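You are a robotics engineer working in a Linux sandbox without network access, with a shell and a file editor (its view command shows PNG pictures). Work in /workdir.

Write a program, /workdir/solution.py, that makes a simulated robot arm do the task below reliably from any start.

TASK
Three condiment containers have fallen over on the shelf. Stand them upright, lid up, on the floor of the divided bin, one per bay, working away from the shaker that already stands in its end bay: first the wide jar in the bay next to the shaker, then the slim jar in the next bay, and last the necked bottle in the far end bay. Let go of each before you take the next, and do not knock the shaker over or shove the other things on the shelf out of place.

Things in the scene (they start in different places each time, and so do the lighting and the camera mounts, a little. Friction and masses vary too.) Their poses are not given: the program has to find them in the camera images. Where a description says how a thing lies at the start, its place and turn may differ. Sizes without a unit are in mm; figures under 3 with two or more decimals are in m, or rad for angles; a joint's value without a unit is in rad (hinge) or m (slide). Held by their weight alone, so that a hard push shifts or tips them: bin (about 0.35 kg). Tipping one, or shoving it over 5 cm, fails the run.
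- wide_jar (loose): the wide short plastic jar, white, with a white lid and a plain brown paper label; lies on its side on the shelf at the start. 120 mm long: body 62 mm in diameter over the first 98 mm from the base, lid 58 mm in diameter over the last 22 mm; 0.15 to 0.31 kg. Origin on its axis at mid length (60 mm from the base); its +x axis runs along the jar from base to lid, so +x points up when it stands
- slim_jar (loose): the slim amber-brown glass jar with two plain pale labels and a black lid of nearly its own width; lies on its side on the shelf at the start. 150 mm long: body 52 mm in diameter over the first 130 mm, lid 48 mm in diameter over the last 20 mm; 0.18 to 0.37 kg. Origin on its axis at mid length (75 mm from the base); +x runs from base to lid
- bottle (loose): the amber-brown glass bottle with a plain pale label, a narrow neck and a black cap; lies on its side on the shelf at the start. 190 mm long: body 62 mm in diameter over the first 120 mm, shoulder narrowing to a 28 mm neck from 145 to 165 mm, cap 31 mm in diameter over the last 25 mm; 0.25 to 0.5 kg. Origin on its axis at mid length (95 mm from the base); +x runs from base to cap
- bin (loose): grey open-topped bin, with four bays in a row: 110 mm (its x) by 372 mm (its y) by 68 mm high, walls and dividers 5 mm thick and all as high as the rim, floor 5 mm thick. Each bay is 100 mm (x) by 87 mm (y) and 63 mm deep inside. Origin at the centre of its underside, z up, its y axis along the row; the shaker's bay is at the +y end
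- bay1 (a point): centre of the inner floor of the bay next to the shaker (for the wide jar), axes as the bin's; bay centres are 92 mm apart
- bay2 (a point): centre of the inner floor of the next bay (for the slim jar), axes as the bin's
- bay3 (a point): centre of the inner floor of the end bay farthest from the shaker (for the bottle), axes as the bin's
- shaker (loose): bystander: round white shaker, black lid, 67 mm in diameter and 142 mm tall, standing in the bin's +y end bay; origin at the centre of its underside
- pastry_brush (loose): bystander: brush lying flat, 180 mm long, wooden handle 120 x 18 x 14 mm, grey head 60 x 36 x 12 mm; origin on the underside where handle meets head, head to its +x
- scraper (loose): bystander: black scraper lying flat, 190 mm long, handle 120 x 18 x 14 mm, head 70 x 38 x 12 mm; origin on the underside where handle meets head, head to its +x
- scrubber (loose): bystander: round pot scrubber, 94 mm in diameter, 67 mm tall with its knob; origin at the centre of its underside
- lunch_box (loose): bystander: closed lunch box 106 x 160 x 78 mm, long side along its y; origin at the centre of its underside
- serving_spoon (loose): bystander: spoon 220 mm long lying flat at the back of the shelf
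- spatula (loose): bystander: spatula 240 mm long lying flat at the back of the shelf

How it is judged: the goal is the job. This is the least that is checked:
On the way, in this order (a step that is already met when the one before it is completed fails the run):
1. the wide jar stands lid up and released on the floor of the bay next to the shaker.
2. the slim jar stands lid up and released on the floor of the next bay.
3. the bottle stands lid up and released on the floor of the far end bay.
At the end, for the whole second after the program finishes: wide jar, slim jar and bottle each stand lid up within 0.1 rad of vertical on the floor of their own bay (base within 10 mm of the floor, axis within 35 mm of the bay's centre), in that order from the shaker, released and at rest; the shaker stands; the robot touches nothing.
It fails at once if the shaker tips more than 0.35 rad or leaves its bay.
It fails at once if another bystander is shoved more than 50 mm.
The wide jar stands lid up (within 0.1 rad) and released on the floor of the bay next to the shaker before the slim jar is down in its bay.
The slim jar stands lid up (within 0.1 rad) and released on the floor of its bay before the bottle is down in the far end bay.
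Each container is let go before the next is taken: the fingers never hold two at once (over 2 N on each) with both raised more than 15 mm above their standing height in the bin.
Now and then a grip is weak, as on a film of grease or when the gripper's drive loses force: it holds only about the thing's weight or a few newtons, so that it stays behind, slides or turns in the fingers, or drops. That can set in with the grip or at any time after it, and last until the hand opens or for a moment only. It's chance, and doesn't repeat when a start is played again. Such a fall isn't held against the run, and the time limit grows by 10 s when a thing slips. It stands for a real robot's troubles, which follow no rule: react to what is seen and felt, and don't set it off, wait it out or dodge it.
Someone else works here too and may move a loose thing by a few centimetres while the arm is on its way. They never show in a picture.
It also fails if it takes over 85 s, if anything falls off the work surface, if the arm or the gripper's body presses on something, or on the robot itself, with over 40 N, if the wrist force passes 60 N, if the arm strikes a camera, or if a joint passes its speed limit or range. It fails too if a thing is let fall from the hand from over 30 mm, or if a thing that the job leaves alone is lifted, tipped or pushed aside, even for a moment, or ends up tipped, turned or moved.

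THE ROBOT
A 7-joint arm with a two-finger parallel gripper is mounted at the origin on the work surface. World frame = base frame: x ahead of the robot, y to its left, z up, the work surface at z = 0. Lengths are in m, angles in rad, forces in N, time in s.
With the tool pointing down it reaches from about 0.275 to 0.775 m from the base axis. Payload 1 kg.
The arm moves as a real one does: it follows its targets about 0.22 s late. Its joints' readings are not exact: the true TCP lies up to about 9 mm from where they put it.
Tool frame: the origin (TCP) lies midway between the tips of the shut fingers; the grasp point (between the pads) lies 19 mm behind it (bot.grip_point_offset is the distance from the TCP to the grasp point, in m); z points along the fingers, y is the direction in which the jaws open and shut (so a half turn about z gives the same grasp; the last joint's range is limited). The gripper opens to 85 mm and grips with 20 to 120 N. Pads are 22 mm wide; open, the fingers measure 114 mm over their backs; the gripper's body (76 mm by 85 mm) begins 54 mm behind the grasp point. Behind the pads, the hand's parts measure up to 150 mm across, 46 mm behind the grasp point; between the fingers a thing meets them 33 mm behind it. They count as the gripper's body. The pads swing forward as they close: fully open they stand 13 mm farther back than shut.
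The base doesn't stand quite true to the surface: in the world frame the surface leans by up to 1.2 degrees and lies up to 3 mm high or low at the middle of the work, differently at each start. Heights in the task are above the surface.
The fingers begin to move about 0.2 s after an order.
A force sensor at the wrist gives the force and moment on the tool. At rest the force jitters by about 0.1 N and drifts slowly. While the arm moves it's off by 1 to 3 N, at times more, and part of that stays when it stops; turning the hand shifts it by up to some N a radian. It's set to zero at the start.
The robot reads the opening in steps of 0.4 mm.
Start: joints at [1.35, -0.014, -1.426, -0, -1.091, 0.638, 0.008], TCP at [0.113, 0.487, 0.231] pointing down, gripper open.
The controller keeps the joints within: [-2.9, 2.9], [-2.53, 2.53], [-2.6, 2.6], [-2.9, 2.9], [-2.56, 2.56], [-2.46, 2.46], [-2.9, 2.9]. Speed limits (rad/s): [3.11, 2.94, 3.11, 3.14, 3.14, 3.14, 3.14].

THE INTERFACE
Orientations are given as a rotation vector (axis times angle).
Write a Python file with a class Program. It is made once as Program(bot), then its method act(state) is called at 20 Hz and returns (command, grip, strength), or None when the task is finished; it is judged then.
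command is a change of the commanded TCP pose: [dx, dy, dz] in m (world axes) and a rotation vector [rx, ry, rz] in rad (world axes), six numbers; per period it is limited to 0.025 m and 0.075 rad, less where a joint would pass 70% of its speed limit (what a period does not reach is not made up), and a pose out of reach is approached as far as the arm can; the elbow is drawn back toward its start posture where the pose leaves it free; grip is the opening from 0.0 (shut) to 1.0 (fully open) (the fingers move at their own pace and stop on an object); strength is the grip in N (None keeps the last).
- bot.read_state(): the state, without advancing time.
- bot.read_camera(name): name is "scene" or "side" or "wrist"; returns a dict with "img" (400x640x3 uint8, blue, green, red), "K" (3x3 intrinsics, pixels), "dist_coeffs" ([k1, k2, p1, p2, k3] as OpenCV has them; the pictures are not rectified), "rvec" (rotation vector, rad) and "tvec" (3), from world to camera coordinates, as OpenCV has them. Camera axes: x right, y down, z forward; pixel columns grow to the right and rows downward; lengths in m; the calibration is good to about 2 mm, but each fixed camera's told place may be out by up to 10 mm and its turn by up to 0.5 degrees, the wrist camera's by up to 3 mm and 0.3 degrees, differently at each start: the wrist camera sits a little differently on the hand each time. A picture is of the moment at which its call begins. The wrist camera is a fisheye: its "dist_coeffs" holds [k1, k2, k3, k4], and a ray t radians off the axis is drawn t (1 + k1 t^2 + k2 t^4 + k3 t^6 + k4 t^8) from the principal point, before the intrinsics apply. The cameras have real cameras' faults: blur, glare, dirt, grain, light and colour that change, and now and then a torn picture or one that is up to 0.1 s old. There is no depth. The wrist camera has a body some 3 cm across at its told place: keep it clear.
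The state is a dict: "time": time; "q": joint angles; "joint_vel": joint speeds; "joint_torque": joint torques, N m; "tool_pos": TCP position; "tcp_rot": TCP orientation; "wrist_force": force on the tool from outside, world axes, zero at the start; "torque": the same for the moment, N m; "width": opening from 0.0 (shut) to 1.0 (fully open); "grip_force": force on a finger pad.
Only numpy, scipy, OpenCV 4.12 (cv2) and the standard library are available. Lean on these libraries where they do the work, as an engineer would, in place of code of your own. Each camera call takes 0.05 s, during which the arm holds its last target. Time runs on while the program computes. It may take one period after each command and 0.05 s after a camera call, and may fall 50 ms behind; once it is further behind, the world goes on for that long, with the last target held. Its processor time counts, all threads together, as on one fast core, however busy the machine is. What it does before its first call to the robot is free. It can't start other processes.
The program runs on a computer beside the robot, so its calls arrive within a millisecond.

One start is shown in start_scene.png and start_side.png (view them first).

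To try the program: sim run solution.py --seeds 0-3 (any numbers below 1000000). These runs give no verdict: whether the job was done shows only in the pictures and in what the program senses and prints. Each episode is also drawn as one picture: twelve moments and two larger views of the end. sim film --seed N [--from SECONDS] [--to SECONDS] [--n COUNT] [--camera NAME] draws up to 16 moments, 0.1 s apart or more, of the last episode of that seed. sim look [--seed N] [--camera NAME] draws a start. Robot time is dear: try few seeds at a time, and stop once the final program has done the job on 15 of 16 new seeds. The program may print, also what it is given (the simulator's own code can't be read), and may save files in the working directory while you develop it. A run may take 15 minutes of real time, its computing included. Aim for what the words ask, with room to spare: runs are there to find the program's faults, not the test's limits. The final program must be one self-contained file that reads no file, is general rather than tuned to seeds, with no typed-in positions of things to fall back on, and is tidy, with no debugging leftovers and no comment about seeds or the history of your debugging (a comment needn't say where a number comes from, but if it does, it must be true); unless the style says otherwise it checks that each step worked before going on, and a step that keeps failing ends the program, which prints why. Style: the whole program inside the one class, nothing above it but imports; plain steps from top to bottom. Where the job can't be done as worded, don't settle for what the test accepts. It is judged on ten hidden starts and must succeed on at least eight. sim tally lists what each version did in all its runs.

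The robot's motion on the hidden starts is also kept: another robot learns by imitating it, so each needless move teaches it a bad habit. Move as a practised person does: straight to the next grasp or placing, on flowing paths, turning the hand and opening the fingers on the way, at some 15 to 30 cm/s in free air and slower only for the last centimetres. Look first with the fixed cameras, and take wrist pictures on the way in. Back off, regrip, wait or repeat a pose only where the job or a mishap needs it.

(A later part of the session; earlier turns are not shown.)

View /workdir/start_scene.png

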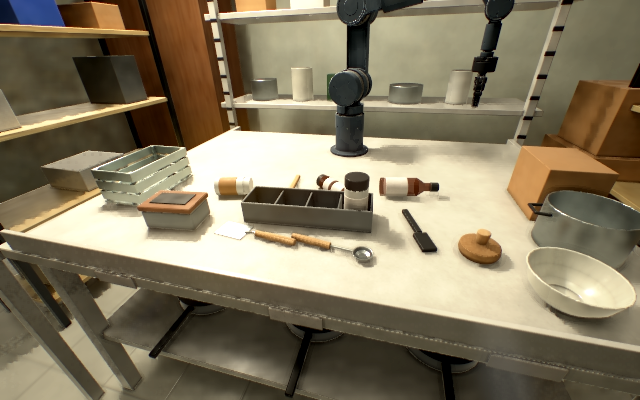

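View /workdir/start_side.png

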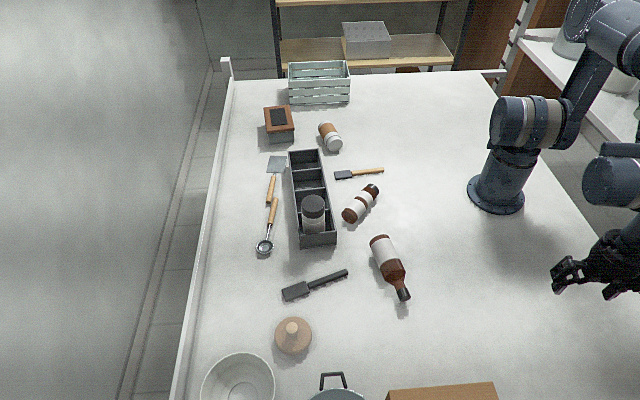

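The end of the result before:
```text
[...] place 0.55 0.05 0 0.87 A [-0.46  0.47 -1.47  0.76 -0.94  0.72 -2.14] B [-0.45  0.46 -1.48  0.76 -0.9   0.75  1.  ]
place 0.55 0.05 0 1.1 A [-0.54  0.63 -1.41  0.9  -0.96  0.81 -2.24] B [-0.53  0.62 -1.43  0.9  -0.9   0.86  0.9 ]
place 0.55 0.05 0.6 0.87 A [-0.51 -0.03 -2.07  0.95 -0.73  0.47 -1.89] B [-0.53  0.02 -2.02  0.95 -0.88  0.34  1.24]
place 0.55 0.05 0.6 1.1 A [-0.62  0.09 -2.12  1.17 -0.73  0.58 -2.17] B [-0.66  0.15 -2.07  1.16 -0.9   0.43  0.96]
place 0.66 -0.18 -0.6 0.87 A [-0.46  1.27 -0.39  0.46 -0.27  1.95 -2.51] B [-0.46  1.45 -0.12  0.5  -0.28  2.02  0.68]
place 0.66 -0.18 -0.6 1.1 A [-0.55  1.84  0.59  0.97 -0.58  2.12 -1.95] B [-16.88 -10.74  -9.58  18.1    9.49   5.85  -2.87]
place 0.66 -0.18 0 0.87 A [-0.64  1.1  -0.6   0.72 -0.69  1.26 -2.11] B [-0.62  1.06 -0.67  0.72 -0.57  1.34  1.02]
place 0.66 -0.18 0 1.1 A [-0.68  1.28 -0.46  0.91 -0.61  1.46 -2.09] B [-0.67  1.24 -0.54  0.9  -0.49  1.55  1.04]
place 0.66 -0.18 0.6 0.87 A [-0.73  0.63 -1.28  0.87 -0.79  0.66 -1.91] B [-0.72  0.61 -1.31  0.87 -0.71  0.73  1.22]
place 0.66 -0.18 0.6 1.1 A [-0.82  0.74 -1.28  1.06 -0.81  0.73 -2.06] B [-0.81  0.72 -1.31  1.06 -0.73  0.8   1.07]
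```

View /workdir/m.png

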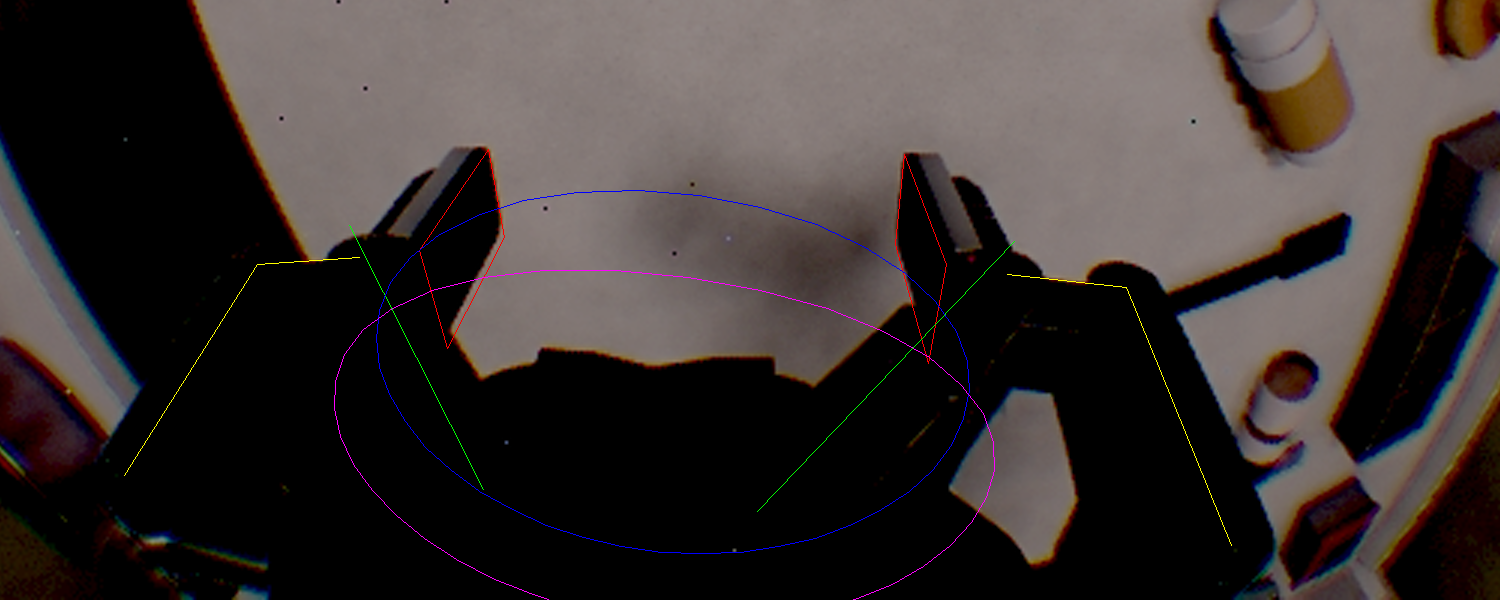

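```bash
cd /workdir; cat > percep.py <<'E'
from types import SimpleNamespace

import cv2
import numpy as np
from scipy.spatial.transform import Rotation


class Program:
    # Looks, as (log brightness, log red/blue) relative to the shelf.
    SHELF, WHITE, PAPER, AMBER = (0, 0), (-.05, 0), (-.45, .85), (-1.1, .9)
    BLACK, GREY, RIM, HOLLOW = (-1.3, 0), (-.8, -.1), (-.5, -.1), (-1.2, -.1)
    UP = np.array([0., 0., 1.])

    def make_things(self):
        W, P, A, B, G = self.WHITE, self.PAPER, self.AMBER, self.BLACK, self.GREY
        self.wide = self.round_thing("wide jar", [
            (0, 31, W), (12, 31, P), (75, 31, W), (97, 31, G), (98, 29, W), (120, 29, W)])
        self.slim = self.round_thing("slim jar", [
            (0, 26, A), (10, 26, W), (60, 26, A), (72, 26, W), (105, 26, A), (130, 26, A),
            (130, 24, B), (150, 24, B)])
        self.bottle = self.round_thing("bottle", [
            (0, 31, A), (15, 31, W), (90, 31, A), (120, 31, A), (145, 14, A), (165, 14, B),
            (165, 15.5, B), (190, 15.5, B)])
        self.shaker = self.round_thing("shaker", [(0, 33.5, W), (110, 33.5, B), (142, 33.5, B)])
        self.scrubber = self.round_thing("scrubber", [(0, 47, P), (30, 47, P), (30, 14, P), (67, 14, P)])
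        self.bin = self.box_thing("bin", [((0, 0, 34), (110, 372, 68), self.RIM, G)],
                                  [((0, y, 34), (100, 87, 68)) for y in (-138, -46, 46, 138)])
        self.brush = self.box_thing("brush", [((-60, 0, 7), (120, 18, 14), P, P), ((30, 0, 6), (60, 36, 12), G, G)])
        self.scraper = self.box_thing("scraper", [((-60, 0, 7), (120, 18, 14), B, B), ((35, 0, 6), (70, 38, 12), B, B)])
        self.lunch_box = self.box_thing("lunch box", [((0, 0, 31), (96, 150, 62), G, G), ((0, 0, 69), (106, 160, 14), P, P),
                                                      ((0, 0, 77), (55, 105, 2), B, B)])

    def round_thing(self, name, rows):
        """A solid of revolution about its z axis, from rows of (height, radius, look from there on) in mm."""
        z = np.array([0] + [r[0] for r in rows] + [rows[-1][0]]) / 1000
        r = np.array([0] + [r[1] for r in rows] + [0]) / 1000
        looks = [rows[0][2]] + [row[2] for row in rows]
        length = np.hypot(np.diff(z), np.diff(r))
        edges, step = [], np.pi / 12

        def point(i, turn, u=0.):
            radius = r[i] + u * (r[i + 1] - r[i])
            return np.array([radius * np.cos(turn), radius * np.sin(turn), z[i] + u * (z[i + 1] - z[i])])

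        def normal(i, turn):
            rise = z[i + 1] - z[i]
            return np.array([rise * np.cos(turn), rise * np.sin(turn), r[i] - r[i + 1]]) / length[i]

        for turn in np.arange(24) * step:
            for i in range(1, len(looks)):
                edges.append((point(i, turn), (-np.sin(turn), np.cos(turn), 0), normal(i, turn), normal(i - 1, turn),
                              looks[i], looks[i - 1], self.SHELF))
                count = round((z[i + 1] - z[i]) / .008)
                for u in (np.arange(count) + .5) / max(count, 1):
                    edges.append((point(i, turn, u), (point(i, turn, 1) - point(i, turn)) / length[i],
                                  normal(i, turn - step / 2), normal(i, turn + step / 2), looks[i], looks[i], self.SHELF))
        return self.make_thing(name, edges, profile=(z[1:-1], r[1:-1]), radius=r.max(), length=z[-1], boxes=None)

    def box_thing(self, name, boxes, hollows=()):
        """A union of boxes (centre, size, top look, side look) with open-topped hollows (centre, size), in mm."""
        edges, axes = [], np.eye(3)

        def add_edge(centre, size, a, b, normal_b, *looks):
            along = np.cross(a, b)
            count = int(np.ceil(abs(along @ size) / 14))
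            for u in (np.arange(count) + .5) / count - .5:
                edges.append(((centre + (a / 2 + b / 2 + u * along) * size) / 1000, along, a, normal_b, *looks))

        for side in (axes[0], axes[1], -axes[0], -axes[1]):
            for centre, size, top_look, side_look in boxes:
                add_edge(centre, size, self.UP, side, side, top_look, side_look, self.SHELF)
                add_edge(centre, size, -self.UP, side, side, side_look, side_look, self.SHELF)
                add_edge(centre, size, np.cross(self.UP, side), side, side, side_look, side_look, self.SHELF)
            for centre, size in hollows:
                first = len(edges)
                add_edge(centre, size, self.UP, side, -side, self.RIM, self.HOLLOW, self.HOLLOW)
                edges[first:] = [(e[0], -e[1], *e[2:]) for e in edges[first:]]
        return self.make_thing(name, edges, boxes=np.array([b[:2] for b in boxes]) / 1000)

    def make_thing(self, name, edges, **shape):
        """An edge is (point, tangent, left normal, right normal, left look, right look, look behind)."""
        point, tangent, left, right, left_look, right_look, behind = (np.array(c, float) for c in zip(*edges))
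        thing = SimpleNamespace(name=name, pos=np.zeros(3), rot=np.eye(3), **shape)
        thing.edges = point, tangent, left, right, left_look, right_look, behind
        # Probes for the search: spots on the surface, and a halo around it that should show the shelf.
        rng = np.random.default_rng(0)
        spots = np.r_[point + .005 * np.cross(left, tangent), point - .005 * np.cross(right, tangent)]
        normals, looks = np.r_[left, right], np.r_[left_look, right_look]
        outward = (left + right) / np.linalg.norm(left + right, axis=1, keepdims=True)
        halo = point + .009 * outward
        on_surface = (self.distance(thing, spots + .004 * normals) > .003) & (self.distance(thing, spots) < .001)
        if thing.boxes is not None:
            on_surface &= normals[:, 2] > -.5
        a = rng.permutation(np.flatnonzero(on_surface))[:130]
        b = rng.permutation(np.flatnonzero(self.distance(thing, halo) > .006))[:110]
        thing.probes = [np.float32(np.r_[x[a], y[b]]) for x, y in
                        ((spots, halo), (normals, outward), (looks, 0 * behind), (np.zeros(len(spots)), np.ones(len(halo))))]
        thing.centre = (point.min(0) + point.max(0)) / 2
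        thing.reach = np.linalg.norm(point - thing.centre, axis=1).max()
        return thing

    def distance(self, thing, points):
        """Signed distance from world points to a thing."""
        p = (points - thing.pos) @ thing.rot
        if thing.boxes is None:
            radial = np.hypot(p[..., 0], p[..., 1]) - np.interp(p[..., 2], *thing.profile)
            gaps = np.stack([radial, np.abs(p[..., 2] - thing.length / 2) - thing.length / 2], -1)[..., None, :]
        else:
            gaps = np.abs(p[..., None, :] - thing.boxes[:, 0]) - thing.boxes[:, 1] / 2
        return (np.linalg.norm(np.maximum(gaps, 0), axis=-1) + np.minimum(gaps.max(-1), 0)).min(-1)

    def hand_spheres(self, opening):
        """The hand as spheres (x, y, z, radius) in the tool frame, for an opening in m."""
        w = opening / 2
        z = -.1017 + np.sqrt(.0575 ** 2 - (w - .0055) ** 2)
        rods = [((.005, w + .006, z + .039, .0065), (.005, w + .007, z + .008, .0075), 4),      # pad
                ((.007, w + .010, z, .008), (.007, w + .025, z - .007, .008), 2),               # knuckle
                ((.007, w + .025, z - .018, .009), (.007, .060, -.112, .011), 3),               # outer link
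                ((.013, w + .005, z - .003, .007), (.013, .020, -.094, .007), 4),               # inner link
                ((.011, .020, -.106, .020), (.013, .016, -.150, .027), 3)]                      # body
        quarter = np.concatenate([np.linspace(*rod) for rod in rods])
        return np.concatenate([quarter * (sx, sy, 1, 1) for sx in (1, -1) for sy in (1, -1)] + [
            [(0, 0, -.19, .045), (0, 0, -.24, .05), (0, 0, -.312, .08), (*self.lens, .02)]])

    def take_picture(self, camera):
        state = self.bot.read_state()
        shot = self.bot.read_camera(camera)
        rot = Rotation.from_rotvec(shot["rvec"]).as_matrix()
        image = cv2.GaussianBlur(np.float32(shot["img"]), (0, 0), .7) + 6
        log = cv2.log(image)
        looks = cv2.transform(log, np.array([[.25, .45, .3], [-1, 0, 1]]))
        return SimpleNamespace(fisheye=camera == "wrist", K=np.array(shot["K"]), lens=np.array(shot["dist_coeffs"]),
                               rot=rot, eye=-rot.T @ np.array(shot["tvec"]), image=image,
                               looks=cv2.GaussianBlur(looks, (0, 0), 1.5 if camera == "wrist" else .7),
                               tool_pos=np.array(state["tool_pos"]), width=state["width"],
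                               tool_rot=Rotation.from_rotvec(state["tcp_rot"]).as_matrix())

    def project(self, view, points):
        """Pixels of world points. (OpenCV's projectPoints also builds Jacobians, too slow for the search.)"""
        kind = points.dtype
        x, y, z = view.rot.astype(kind) @ (points.reshape(-1, 3) - view.eye.astype(kind)).T
        k, K = view.lens.tolist(), view.K.tolist()
        if view.fisheye:
            r = np.sqrt(x * x + y * y) + 1e-9
            t = np.arctan2(r, z)
            s = t * t
            scale = t / r * (1 + s * (k[0] + s * (k[1] + s * (k[2] + s * k[3]))))
        else:
            s = np.minimum((x * x + y * y) / (z * z), 2)
            scale = (1 + s * (k[0] + s * (k[1] + s * k[4]))) / z
        return np.stack([K[0][0] * scale * x + K[0][2], K[1][1] * scale * y + K[1][2]], -1).reshape(*points.shape[:-1], 2)

    def sample(self, image, pixels):
        return cv2.remap(image, np.float32(pixels), None, cv2.INTER_LINEAR, borderMode=cv2.BORDER_REPLICATE)

    def match(self, thing, view, pos, rot):
        """Correlation of the picture with the thing's looks, for many poses at once."""
        spots, normals, looks, halo = thing.probes
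        pos, rot = np.float32(pos), np.float32(rot)
        eye = np.einsum("mi,mij->mj", np.float32(view.eye) - pos, rot)
        facing = (eye @ normals.T - (spots * normals).sum(1)) / np.linalg.norm(eye, axis=1, keepdims=True)
        weight = np.float32(np.where(halo > 0, np.abs(facing) < .45, facing > .25))
        seen = self.sample(view.looks, self.project(view, spots @ rot.transpose(0, 2, 1) + pos[:, None]))
        weight /= weight.sum(1, keepdims=True) + 1e-6
        mean_seen, mean_model = (weight[:, None] @ seen)[:, 0], weight @ looks
        weighted = (weight[..., None] * seen).reshape(len(pos), -1)
        joint = weighted @ looks.ravel() - (mean_seen * mean_model).sum(1)
        spread_seen = np.einsum("ij,ij->i", weighted, seen.reshape(len(pos), -1)) - (mean_seen ** 2).sum(1)
        spread_model = weight @ (looks ** 2).sum(1) - (mean_model ** 2).sum(1)
        return joint / np.sqrt((spread_seen + .02) * (spread_model + 1e-3))

    def search(self, thing, views, centres, rots, spread=(.008, .008, 0, .15)):
        """Best of the given poses, polished by sampling around the leaders. Returns (score, pos, rot)."""
        def score(centres, rots, views):
            return np.mean([self.match(thing, v, centres - rots @ thing.centre, rots) for v in views], 0)
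        scores = score(centres, rots, views[:1])
        for keep, scale in ((40, 1), (12, .6), (4, .3)):
            best = np.repeat(np.argsort(-scores)[:keep], 240 // keep)
            jitter = self.rng.normal(size=(len(best), 4)) * spread * scale
            jitter[::240 // keep] = 0
            centres = centres[best] + jitter[:, :3]
            rots = Rotation.from_rotvec(jitter[:, 3:] * self.UP).as_matrix() @ rots[best]
            scores = score(centres, rots, views)
        i = scores.argmax()
        return scores[i], centres[i] - rots[i] @ thing.centre, rots[i]

    def find(self, thing, views, height, rot, others, turns=16):
        """Search the whole work area for a thing that rests with its centre at the given height."""
        step = max(.014, thing.reach / 9)
        grid = np.mgrid[.2:.82:step, -.52:.52:step, height:height + 1].reshape(3, -1).T
        for other in others:
            grid = grid[self.distance(other, grid) > .008]
        seen = cv2.blur(views[0].looks, (7, 7))
        seen = self.sample(seen, self.project(views[0], grid)[:, None])[:, 0]
        seen -= np.median(seen, 0)
        salience = seen[:, 1] if thing.probes[2][:, 1].max() > .5 else -seen[:, 0]
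        grid = grid[np.argsort(-salience)[:200]]
        rots = Rotation.from_rotvec(np.arange(turns)[:, None] * 2 * np.pi / turns * self.UP).as_matrix() @ rot
        return self.search(thing, views, np.repeat(grid, turns, 0), np.tile(rots, (len(grid), 1, 1)))

    def visible_edges(self, thing, view, others):
        """The thing's edge points that the camera should see: points, directions across, steps in look."""
        point, tangent, left, right, left_look, right_look, behind = thing.edges
        ray = (view.eye - thing.pos) @ thing.rot - point
        ray /= np.linalg.norm(ray, axis=1, keepdims=True)
        sees_left, sees_right = (left * ray).sum(1) > 0, (right * ray).sum(1) > 0
        step = np.where(sees_left[:, None], left_look, behind) - np.where(sees_right[:, None], right_look, behind)
        keep = (sees_left != sees_right) | (sees_left & step.any(1))
        keep &= np.abs((tangent * ray).sum(1)) < .97
        point = point[keep] @ thing.rot.T + thing.pos
        across, ray, step = np.cross(ray, tangent)[keep] @ thing.rot.T, ray[keep] @ thing.rot.T, step[keep]
        tangent = tangent[keep] @ thing.rot.T
        depth = np.linalg.norm(view.eye - point, axis=1)
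        trace = point[:, None] + ray[:, None] * np.minimum(np.geomspace(.006, .3, 14), depth[:, None])[..., None]
        clear = self.distance(thing, trace).min(1) > -.001
        for other in others:
            offset = other.pos + other.rot @ other.centre - point
            near = clear & (np.linalg.norm(np.cross(offset, ray), axis=1) < other.reach)
            if near.any():
                clear[near] = self.distance(other, trace[near]).min(1) > .002
        hand = self.hand_spheres(view.width * .085)[:-1]
        centres = hand[:, :3] @ view.tool_rot.T + view.tool_pos - view.eye
        along = np.clip(-ray @ centres.T, 0, depth[:, None])
        miss = (centres ** 2).sum(1) + 2 * along * (ray @ centres.T) + along ** 2
        clear &= (miss > (hand[:, 3] + .003) ** 2).all(1)
        pixels = self.project(view, point)
        clear &= (np.abs(pixels - (320, 200)) < (300, 192)).all(1)
        return point[clear], tangent[clear], across[clear], step[clear]

    def measure_edges(self, view, points, tangent, across, step, window):
        """Look across each edge for the step it should show. Returns normals, found pixels and strengths."""
        pixels = self.project(view, points)
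        along = self.project(view, points + 1e-4 * tangent) - pixels
        along /= np.linalg.norm(along, axis=1, keepdims=True)
        normal = along[:, ::-1] * (1, -1)
        normal *= np.sign((normal * (self.project(view, points + 1e-4 * across) - pixels)).sum(1))[:, None]
        window = np.maximum(window * view.K[0, 0] / np.linalg.norm(points - view.eye, axis=1), 1.5)
        half = int(min(window.max() * 1.5, 30)) + 3
        offsets = np.arange(-half, half + 1.)
        line = pixels[:, None] + offsets[:, None] * normal[:, None]
        profile = sum(self.sample(view.image, line + shift * along[:, None]) for shift in (-1.5, 0, 1.5))
        slope = (profile[:, 2:] - profile[:, :-2]) / cv2.blur(profile, (9, 1))[:, 1:-1]
        slope = slope @ np.array([[.25, .45, .3], [-1, 0, 1]]).T
        size = np.linalg.norm(step, axis=1, keepdims=True)
        signed = (slope * (step / (size + 1e-9))[:, None]).sum(2)
        response = np.where(size > .2, signed, np.abs(slope[..., 0]))
        peaks = (response[:, 1:-1] >= response[:, :-2]) & (response[:, 1:-1] >= response[:, 2:])
        merit = peaks * np.sqrt(np.maximum(response[:, 1:-1], 0)) * np.exp(-.5 * (offsets[2:-2] / window[:, None]) ** 2)
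        i, rows = merit.argmax(1), np.arange(len(points))
        a, b, c = (response[rows, i + j] for j in range(3))
        offset = offsets[i + 2] + np.clip(.5 * (a - c) / (a - 2 * b + c - 1e-9), -.5, .5)
        strength = np.clip(b / .12, 0, 1) * (merit.max(1) > 0) * np.where(size[:, 0] > .2, 1, .5)
        return normal, pixels + offset[:, None] * normal, strength

    def fit(self, thing, views, others, prior, windows=(.008, .004, .002, .0015)):
        """Move the thing's pose until its edges lie on those in the pictures.

        prior is the covariance of (shift, turn about the centre) in world axes. Returns the share of the
        expected edges that were found in place, their number, and the information they gave."""
        total, firmness = np.zeros(6), np.linalg.inv(prior)
        for round_, window in enumerate(windows):
            centre = thing.pos + thing.rot @ thing.centre
            rows = []
            for view in views:
                points, tangent, across, step = self.visible_edges(thing, view, others)
                if len(points) < 8:
                    continue
                normal, found, strength = self.measure_edges(view, points, tangent, across, step, window)
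                pixels = self.project(view, points)
                moved = self.project(view, points[:, None] + 1e-4 * np.eye(3)) - pixels[:, None]
                gain = (moved * normal[:, None]).sum(2) / 1e-4
                rows.append(np.c_[gain, np.cross(points - centre, gain), ((found - pixels) * normal).sum(1), strength,
                                  np.where(np.linalg.norm(step, axis=1) > .2, 1, .5)])
            if not rows:
                return 0., 0, np.zeros((6, 6))
            rows = np.concatenate(rows)
            jacobian, (error, strength, worth) = rows[:, :6], rows[:, 6:].T
            tolerance = np.maximum(.4 * window * np.linalg.norm(jacobian[:, :3], axis=1), .7)
            change = np.zeros(6)
            for scale in (3, 2, 1, 1):
                weight = strength / (1 + ((error - jacobian @ change) / (scale * tolerance)) ** 2) ** 2
                information = (jacobian.T * weight) @ jacobian / 4
                change = np.linalg.solve(information + firmness, jacobian.T @ (weight * error) / 4 - firmness @ total)
            total += change
            thing.rot = Rotation.from_rotvec(change[3:]).as_matrix() @ thing.rot
            thing.pos = centre + change[:3] - thing.rot @ thing.centre
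        in_place = strength * (np.abs(error - jacobian @ change) < 1.2)
        return in_place.sum() / worth.sum(), len(rows), information
E
cat > tp.py <<'E'
import pickle,glob,numpy as np,cv2,time,sys,os,importlib
os.environ['OMP_NUM_THREADS']='1'; cv2.setNumThreads(1)
from scipy.spatial.transform import Rotation as R
from percep import Program
np.set_printoptions(precision=4,suppress=True,linewidth=160)
class Bot:
    def __init__(s,d): s.d=d
    def read_state(s): return s.d['state']
    def read_camera(s,n): return s.d[n]
def mk():
    P=Program(); P.lens=(.0795,.013,-.1424); P.rng=np.random.default_rng(0); P.make_things(); return P
LY=R.from_rotvec([0,np.pi/2,0]).as_matrix()
def draw(P,v,things,sc=2,g=.7):
    im=cv2.resize(np.uint8(255*(np.clip(v.image-6,0,255)/255)**g),None,fx=sc,fy=sc,interpolation=cv2.INTER_CUBIC)
    for t in things:
        pts=P.visible_edges(t,v,[o for o in things if o is not t])[0]
        if len(pts):
            for u in P.project(v,pts): cv2.circle(im,tuple(np.int32(np.round(u*sc+(sc-1)/2))),1,(0,255,0),-1)
    return im
def survey(P,V):
    done=[];sc=[]
    for t,h,r,n in [(P.bin,.034,np.eye(3),24),(P.lunch_box,.039,np.eye(3),12),(P.scrubber,.0335,np.eye(3),1),(P.bottle,.031,LY,16),(P.slim,.026,LY,16),(P.wide,.031,LY,16),(P.brush,.007,np.eye(3),16),(P.scraper,.007,np.eye(3),16)]:
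        s,t.pos,t.rot=P.find(t,V,h,r,done,n)
        q=P.fit(t,V,done,np.diag([.01,.01,.005,.01,.01,.15])**2,(.008,.004))
        sc+=[round(float(s),2),round(float(q[0]),2)]; done.append(t)
    return done,sc
if __name__=='__main__':
    P=mk(); ims=[]
    for f in sorted(glob.glob('data/s_*')):
        P.bot=Bot(pickle.load(open(f,'rb'))); t0=time.process_time()
        V=[P.take_picture(n) for n in('side','scene')]
        done,sc=survey(P,V)
        print(f,round(time.process_time()-t0,2),sc)
        im=draw(P,V[0],done)[130:770,440:940]; cv2.putText(im,f[-6:-4],(3,25),0,.7,(255,0,0),2); ims.append(im)
    for k in range(3): cv2.imwrite('m%d.png'%k,np.vstack([np.hstack(ims[k*10+i:k*10+i+5]) for i in (0,5)]))
E
OMP_NUM_THREADS=1 OPENBLAS_NUM_THREADS=1 python3 tp.py
```

View /workdir/m0.png

```text
data/s_00.pkl 1.31 [0.29, 0.33, 0.56, 0.62, 0.42, 0.53, 0.5, 0.42, 0.44, 0.4, 0.56, 0.22, 0.56, 0.69, 0.74, 0.52]
data/s_01.pkl 1.03 [0.3, 0.14, 0.58, 0.92, 0.47, 0.41, 0.48, 0.13, 0.7, 0.87, 0.64, 0.63, 0.54, 0.0, 0.41, 0.63]
data/s_02.pkl 0.96 [0.29, 0.19, 0.62, 0.75, 0.5, 0.39, 0.72, 0.62, 0.61, 0.8, 0.61, 0.24, 0.6, 0.92, 0.61, 1.0]
data/s_03.pkl 0.97 [0.24, 0.12, 0.6, 0.59, 0.46, 0.29, 0.57, 0.62, 0.6, 0.67, 0.55, 0.46, 0.66, 0.96, 0.64, 0.56]
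data/s_04.pkl 1.0 [0.3, 0.49, 0.46, 0.58, 0.47, 0.46, 0.51, 0.29, 0.5, 0.27, 0.61, 0.27, 0.61, 0.83, 0.54, 0.83]
data/s_05.pkl 1.08 [0.3, 0.12, 0.58, 0.6, 0.47, 0.55, 0.54, 0.56, 0.55, 0.22, 0.58, 0.34, 0.5, 0.46, 0.5, 0.47]
data/s_06.pkl 1.21 [0.31, 0.24, 0.65, 0.86, 0.47, 0.26, 0.55, 0.55, 0.63, 0.57, 0.61, 0.57, 0.55, 0.76, 0.44, 0.55]
data/s_07.pkl 1.12 [0.29, 0.15, 0.69, 0.75, 0.42, 0.36, 0.5, 0.15, 0.53, 0.23, 0.58, 0.23, 0.68, 0.88, 0.7, 0.7]
data/s_08.pkl 0.97 [0.3, 0.17, 0.46, 0.66, 0.46, 0.38, 0.53, 0.53, 0.54, 0.67, 0.56, 0.33, 0.38, 0.52, 0.44, 0.85]
data/s_09.pkl 1.13 [0.31, 0.56, 0.61, 0.59, 0.51, 0.26, 0.69, 0.45, 0.48, 0.18, 0.53, 0.12, 0.59, 0.48, 0.68, 0.53]
data/s_10.pkl 1.23 [0.26, 0.43, 0.63, 0.84, 0.43, 0.56, 0.62, 0.73, 0.76, 0.8, 0.56, 0.5, 0.61, 0.46, 0.77, 0.92]
data/s_11.pkl 0.94 [0.28, 0.23, 0.64, 0.78, 0.47, 0.36, 0.75, 0.68, 0.49, 0.21, 0.54, 0.16, 0.48, 0.57, 0.48, 0.37]
data/s_12.pkl 1.04 [0.29, 0.18, 0.51, 0.66, 0.51, 0.37, 0.5, 0.58, 0.45, 0.19, 0.49, 0.61, 0.51, 0.63, 0.57, 0.0]
data/s_13.pkl 1.09 [0.26, 0.15, 0.67, 0.8, 0.44, 0.44, 0.72, 0.62, 0.77, 0.73, 0.49, 0.18, 0.6, 0.36, 0.59, 0.6]
data/s_14.pkl 1.19 [0.3, 0.54, 0.62, 0.66, 0.47, 0.46, 0.51, 0.69, 0.68, 0.7, 0.73, 0.58, 0.5, 0.43, 0.7, 0.58]
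data/s_15.pkl 0.94 [0.27, 0.15, 0.45, 0.61, 0.47, 0.4, 0.43, 0.2, 0.45, 0.16, 0.68, 0.63, 0.54, 1.0, 0.77, 0.84]
data/s_16.pkl 1.03 [0.34, 0.46, 0.49, 0.66, 0.41, 0.39, 0.54, 0.6, 0.51, 0.25, 0.53, 0.43, 0.48, 0.41, 0.42, 0.39]
data/s_17.pkl 1.23 [0.27, 0.17, 0.54, 0.66, 0.39, 0.38, 0.55, 0.48, 0.76, 0.7, 0.58, 0.25, 0.51, 1.0, 0.59, 0.65]
data/s_18.pkl 1.53 [0.3, 0.46, 0.6, 0.82, 0.41, 0.36, 0.5, 0.47, 0.63, 0.77, 0.51, 0.66, 0.53, 0.57, 0.43, 0.57]
data/s_19.pkl 1.06 [0.31, 0.45, 0.55, 0.73, 0.47, 0.36, 0.51, 0.25, 0.62, 0.49, 0.6, 0.22, 0.42, 0.35, 0.55, 0.74]
data/s_20.pkl 1.22 [0.33, 0.59, 0.5, 0.75, 0.5, 0.4, 0.83, 0.85, 0.72, 0.74, 0.52, 0.51, 0.56, 0.58, 0.76, 0.92]
data/s_21.pkl 0.96 [0.3, 0.1, 0.67, 0.79, 0.41, 0.38, 0.64, 0.66, 0.49, 0.49, 0.51, 0.43, 0.55, 0.68, 0.67, 0.53]
data/s_22.pkl 1.16 [0.31, 0.41, 0.67, 0.83, 0.46, 0.38, 0.71, 0.69, 0.75, 0.69, 0.5, 0.58, 0.64, 0.82, 0.68, 0.72]
data/s_23.pkl 0.96 [0.31, 0.62, 0.65, 0.74, 0.46, 0.33, 0.81, 0.69, 0.71, 0.75, 0.63, 0.58, 0.54, 0.38, 0.54, 0.59]
data/s_24.pkl 0.94 [0.31, 0.14, 0.66, 0.77, 0.36, 0.35, 0.57, 0.65, 0.69, 0.51, 0.56, 0.22, 0.53, 0.59, 0.53, 1.0]
data/s_25.pkl 1.32 [0.34, 0.11, 0.6, 0.92, 0.47, 0.39, 0.48, 0.16, 0.51, 0.18, 0.62, 0.6, 0.56, 0.57, 0.56, 0.53]
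data/s_26.pkl 1.17 [0.27, 0.25, 0.59, 0.78, 0.49, 0.33, 0.49, 0.18, 0.56, 0.29, 0.46, 0.16, 0.5, 0.42, 0.55, 0.56]
data/s_27.pkl 1.27 [0.29, 0.34, 0.49, 0.54, 0.45, 0.39, 0.76, 0.51, 0.54, 0.21, 0.52, 0.17, 0.53, 0.44, 0.61, 0.72]
data/s_28.pkl 1.12 [0.31, 0.58, 0.65, 0.85, 0.39, 0.37, 0.6, 0.79, 0.67, 0.73, 0.57, 0.21, 0.61, 0.82, 0.78, 0.84]
data/s_29.pkl 1.17 [0.27, 0.15, 0.62, 0.77, 0.41, 0.29, 0.58, 0.57, 0.55, 0.54, 0.49, 0.27, 0.51, 0.36, 0.46, 0.44]
```

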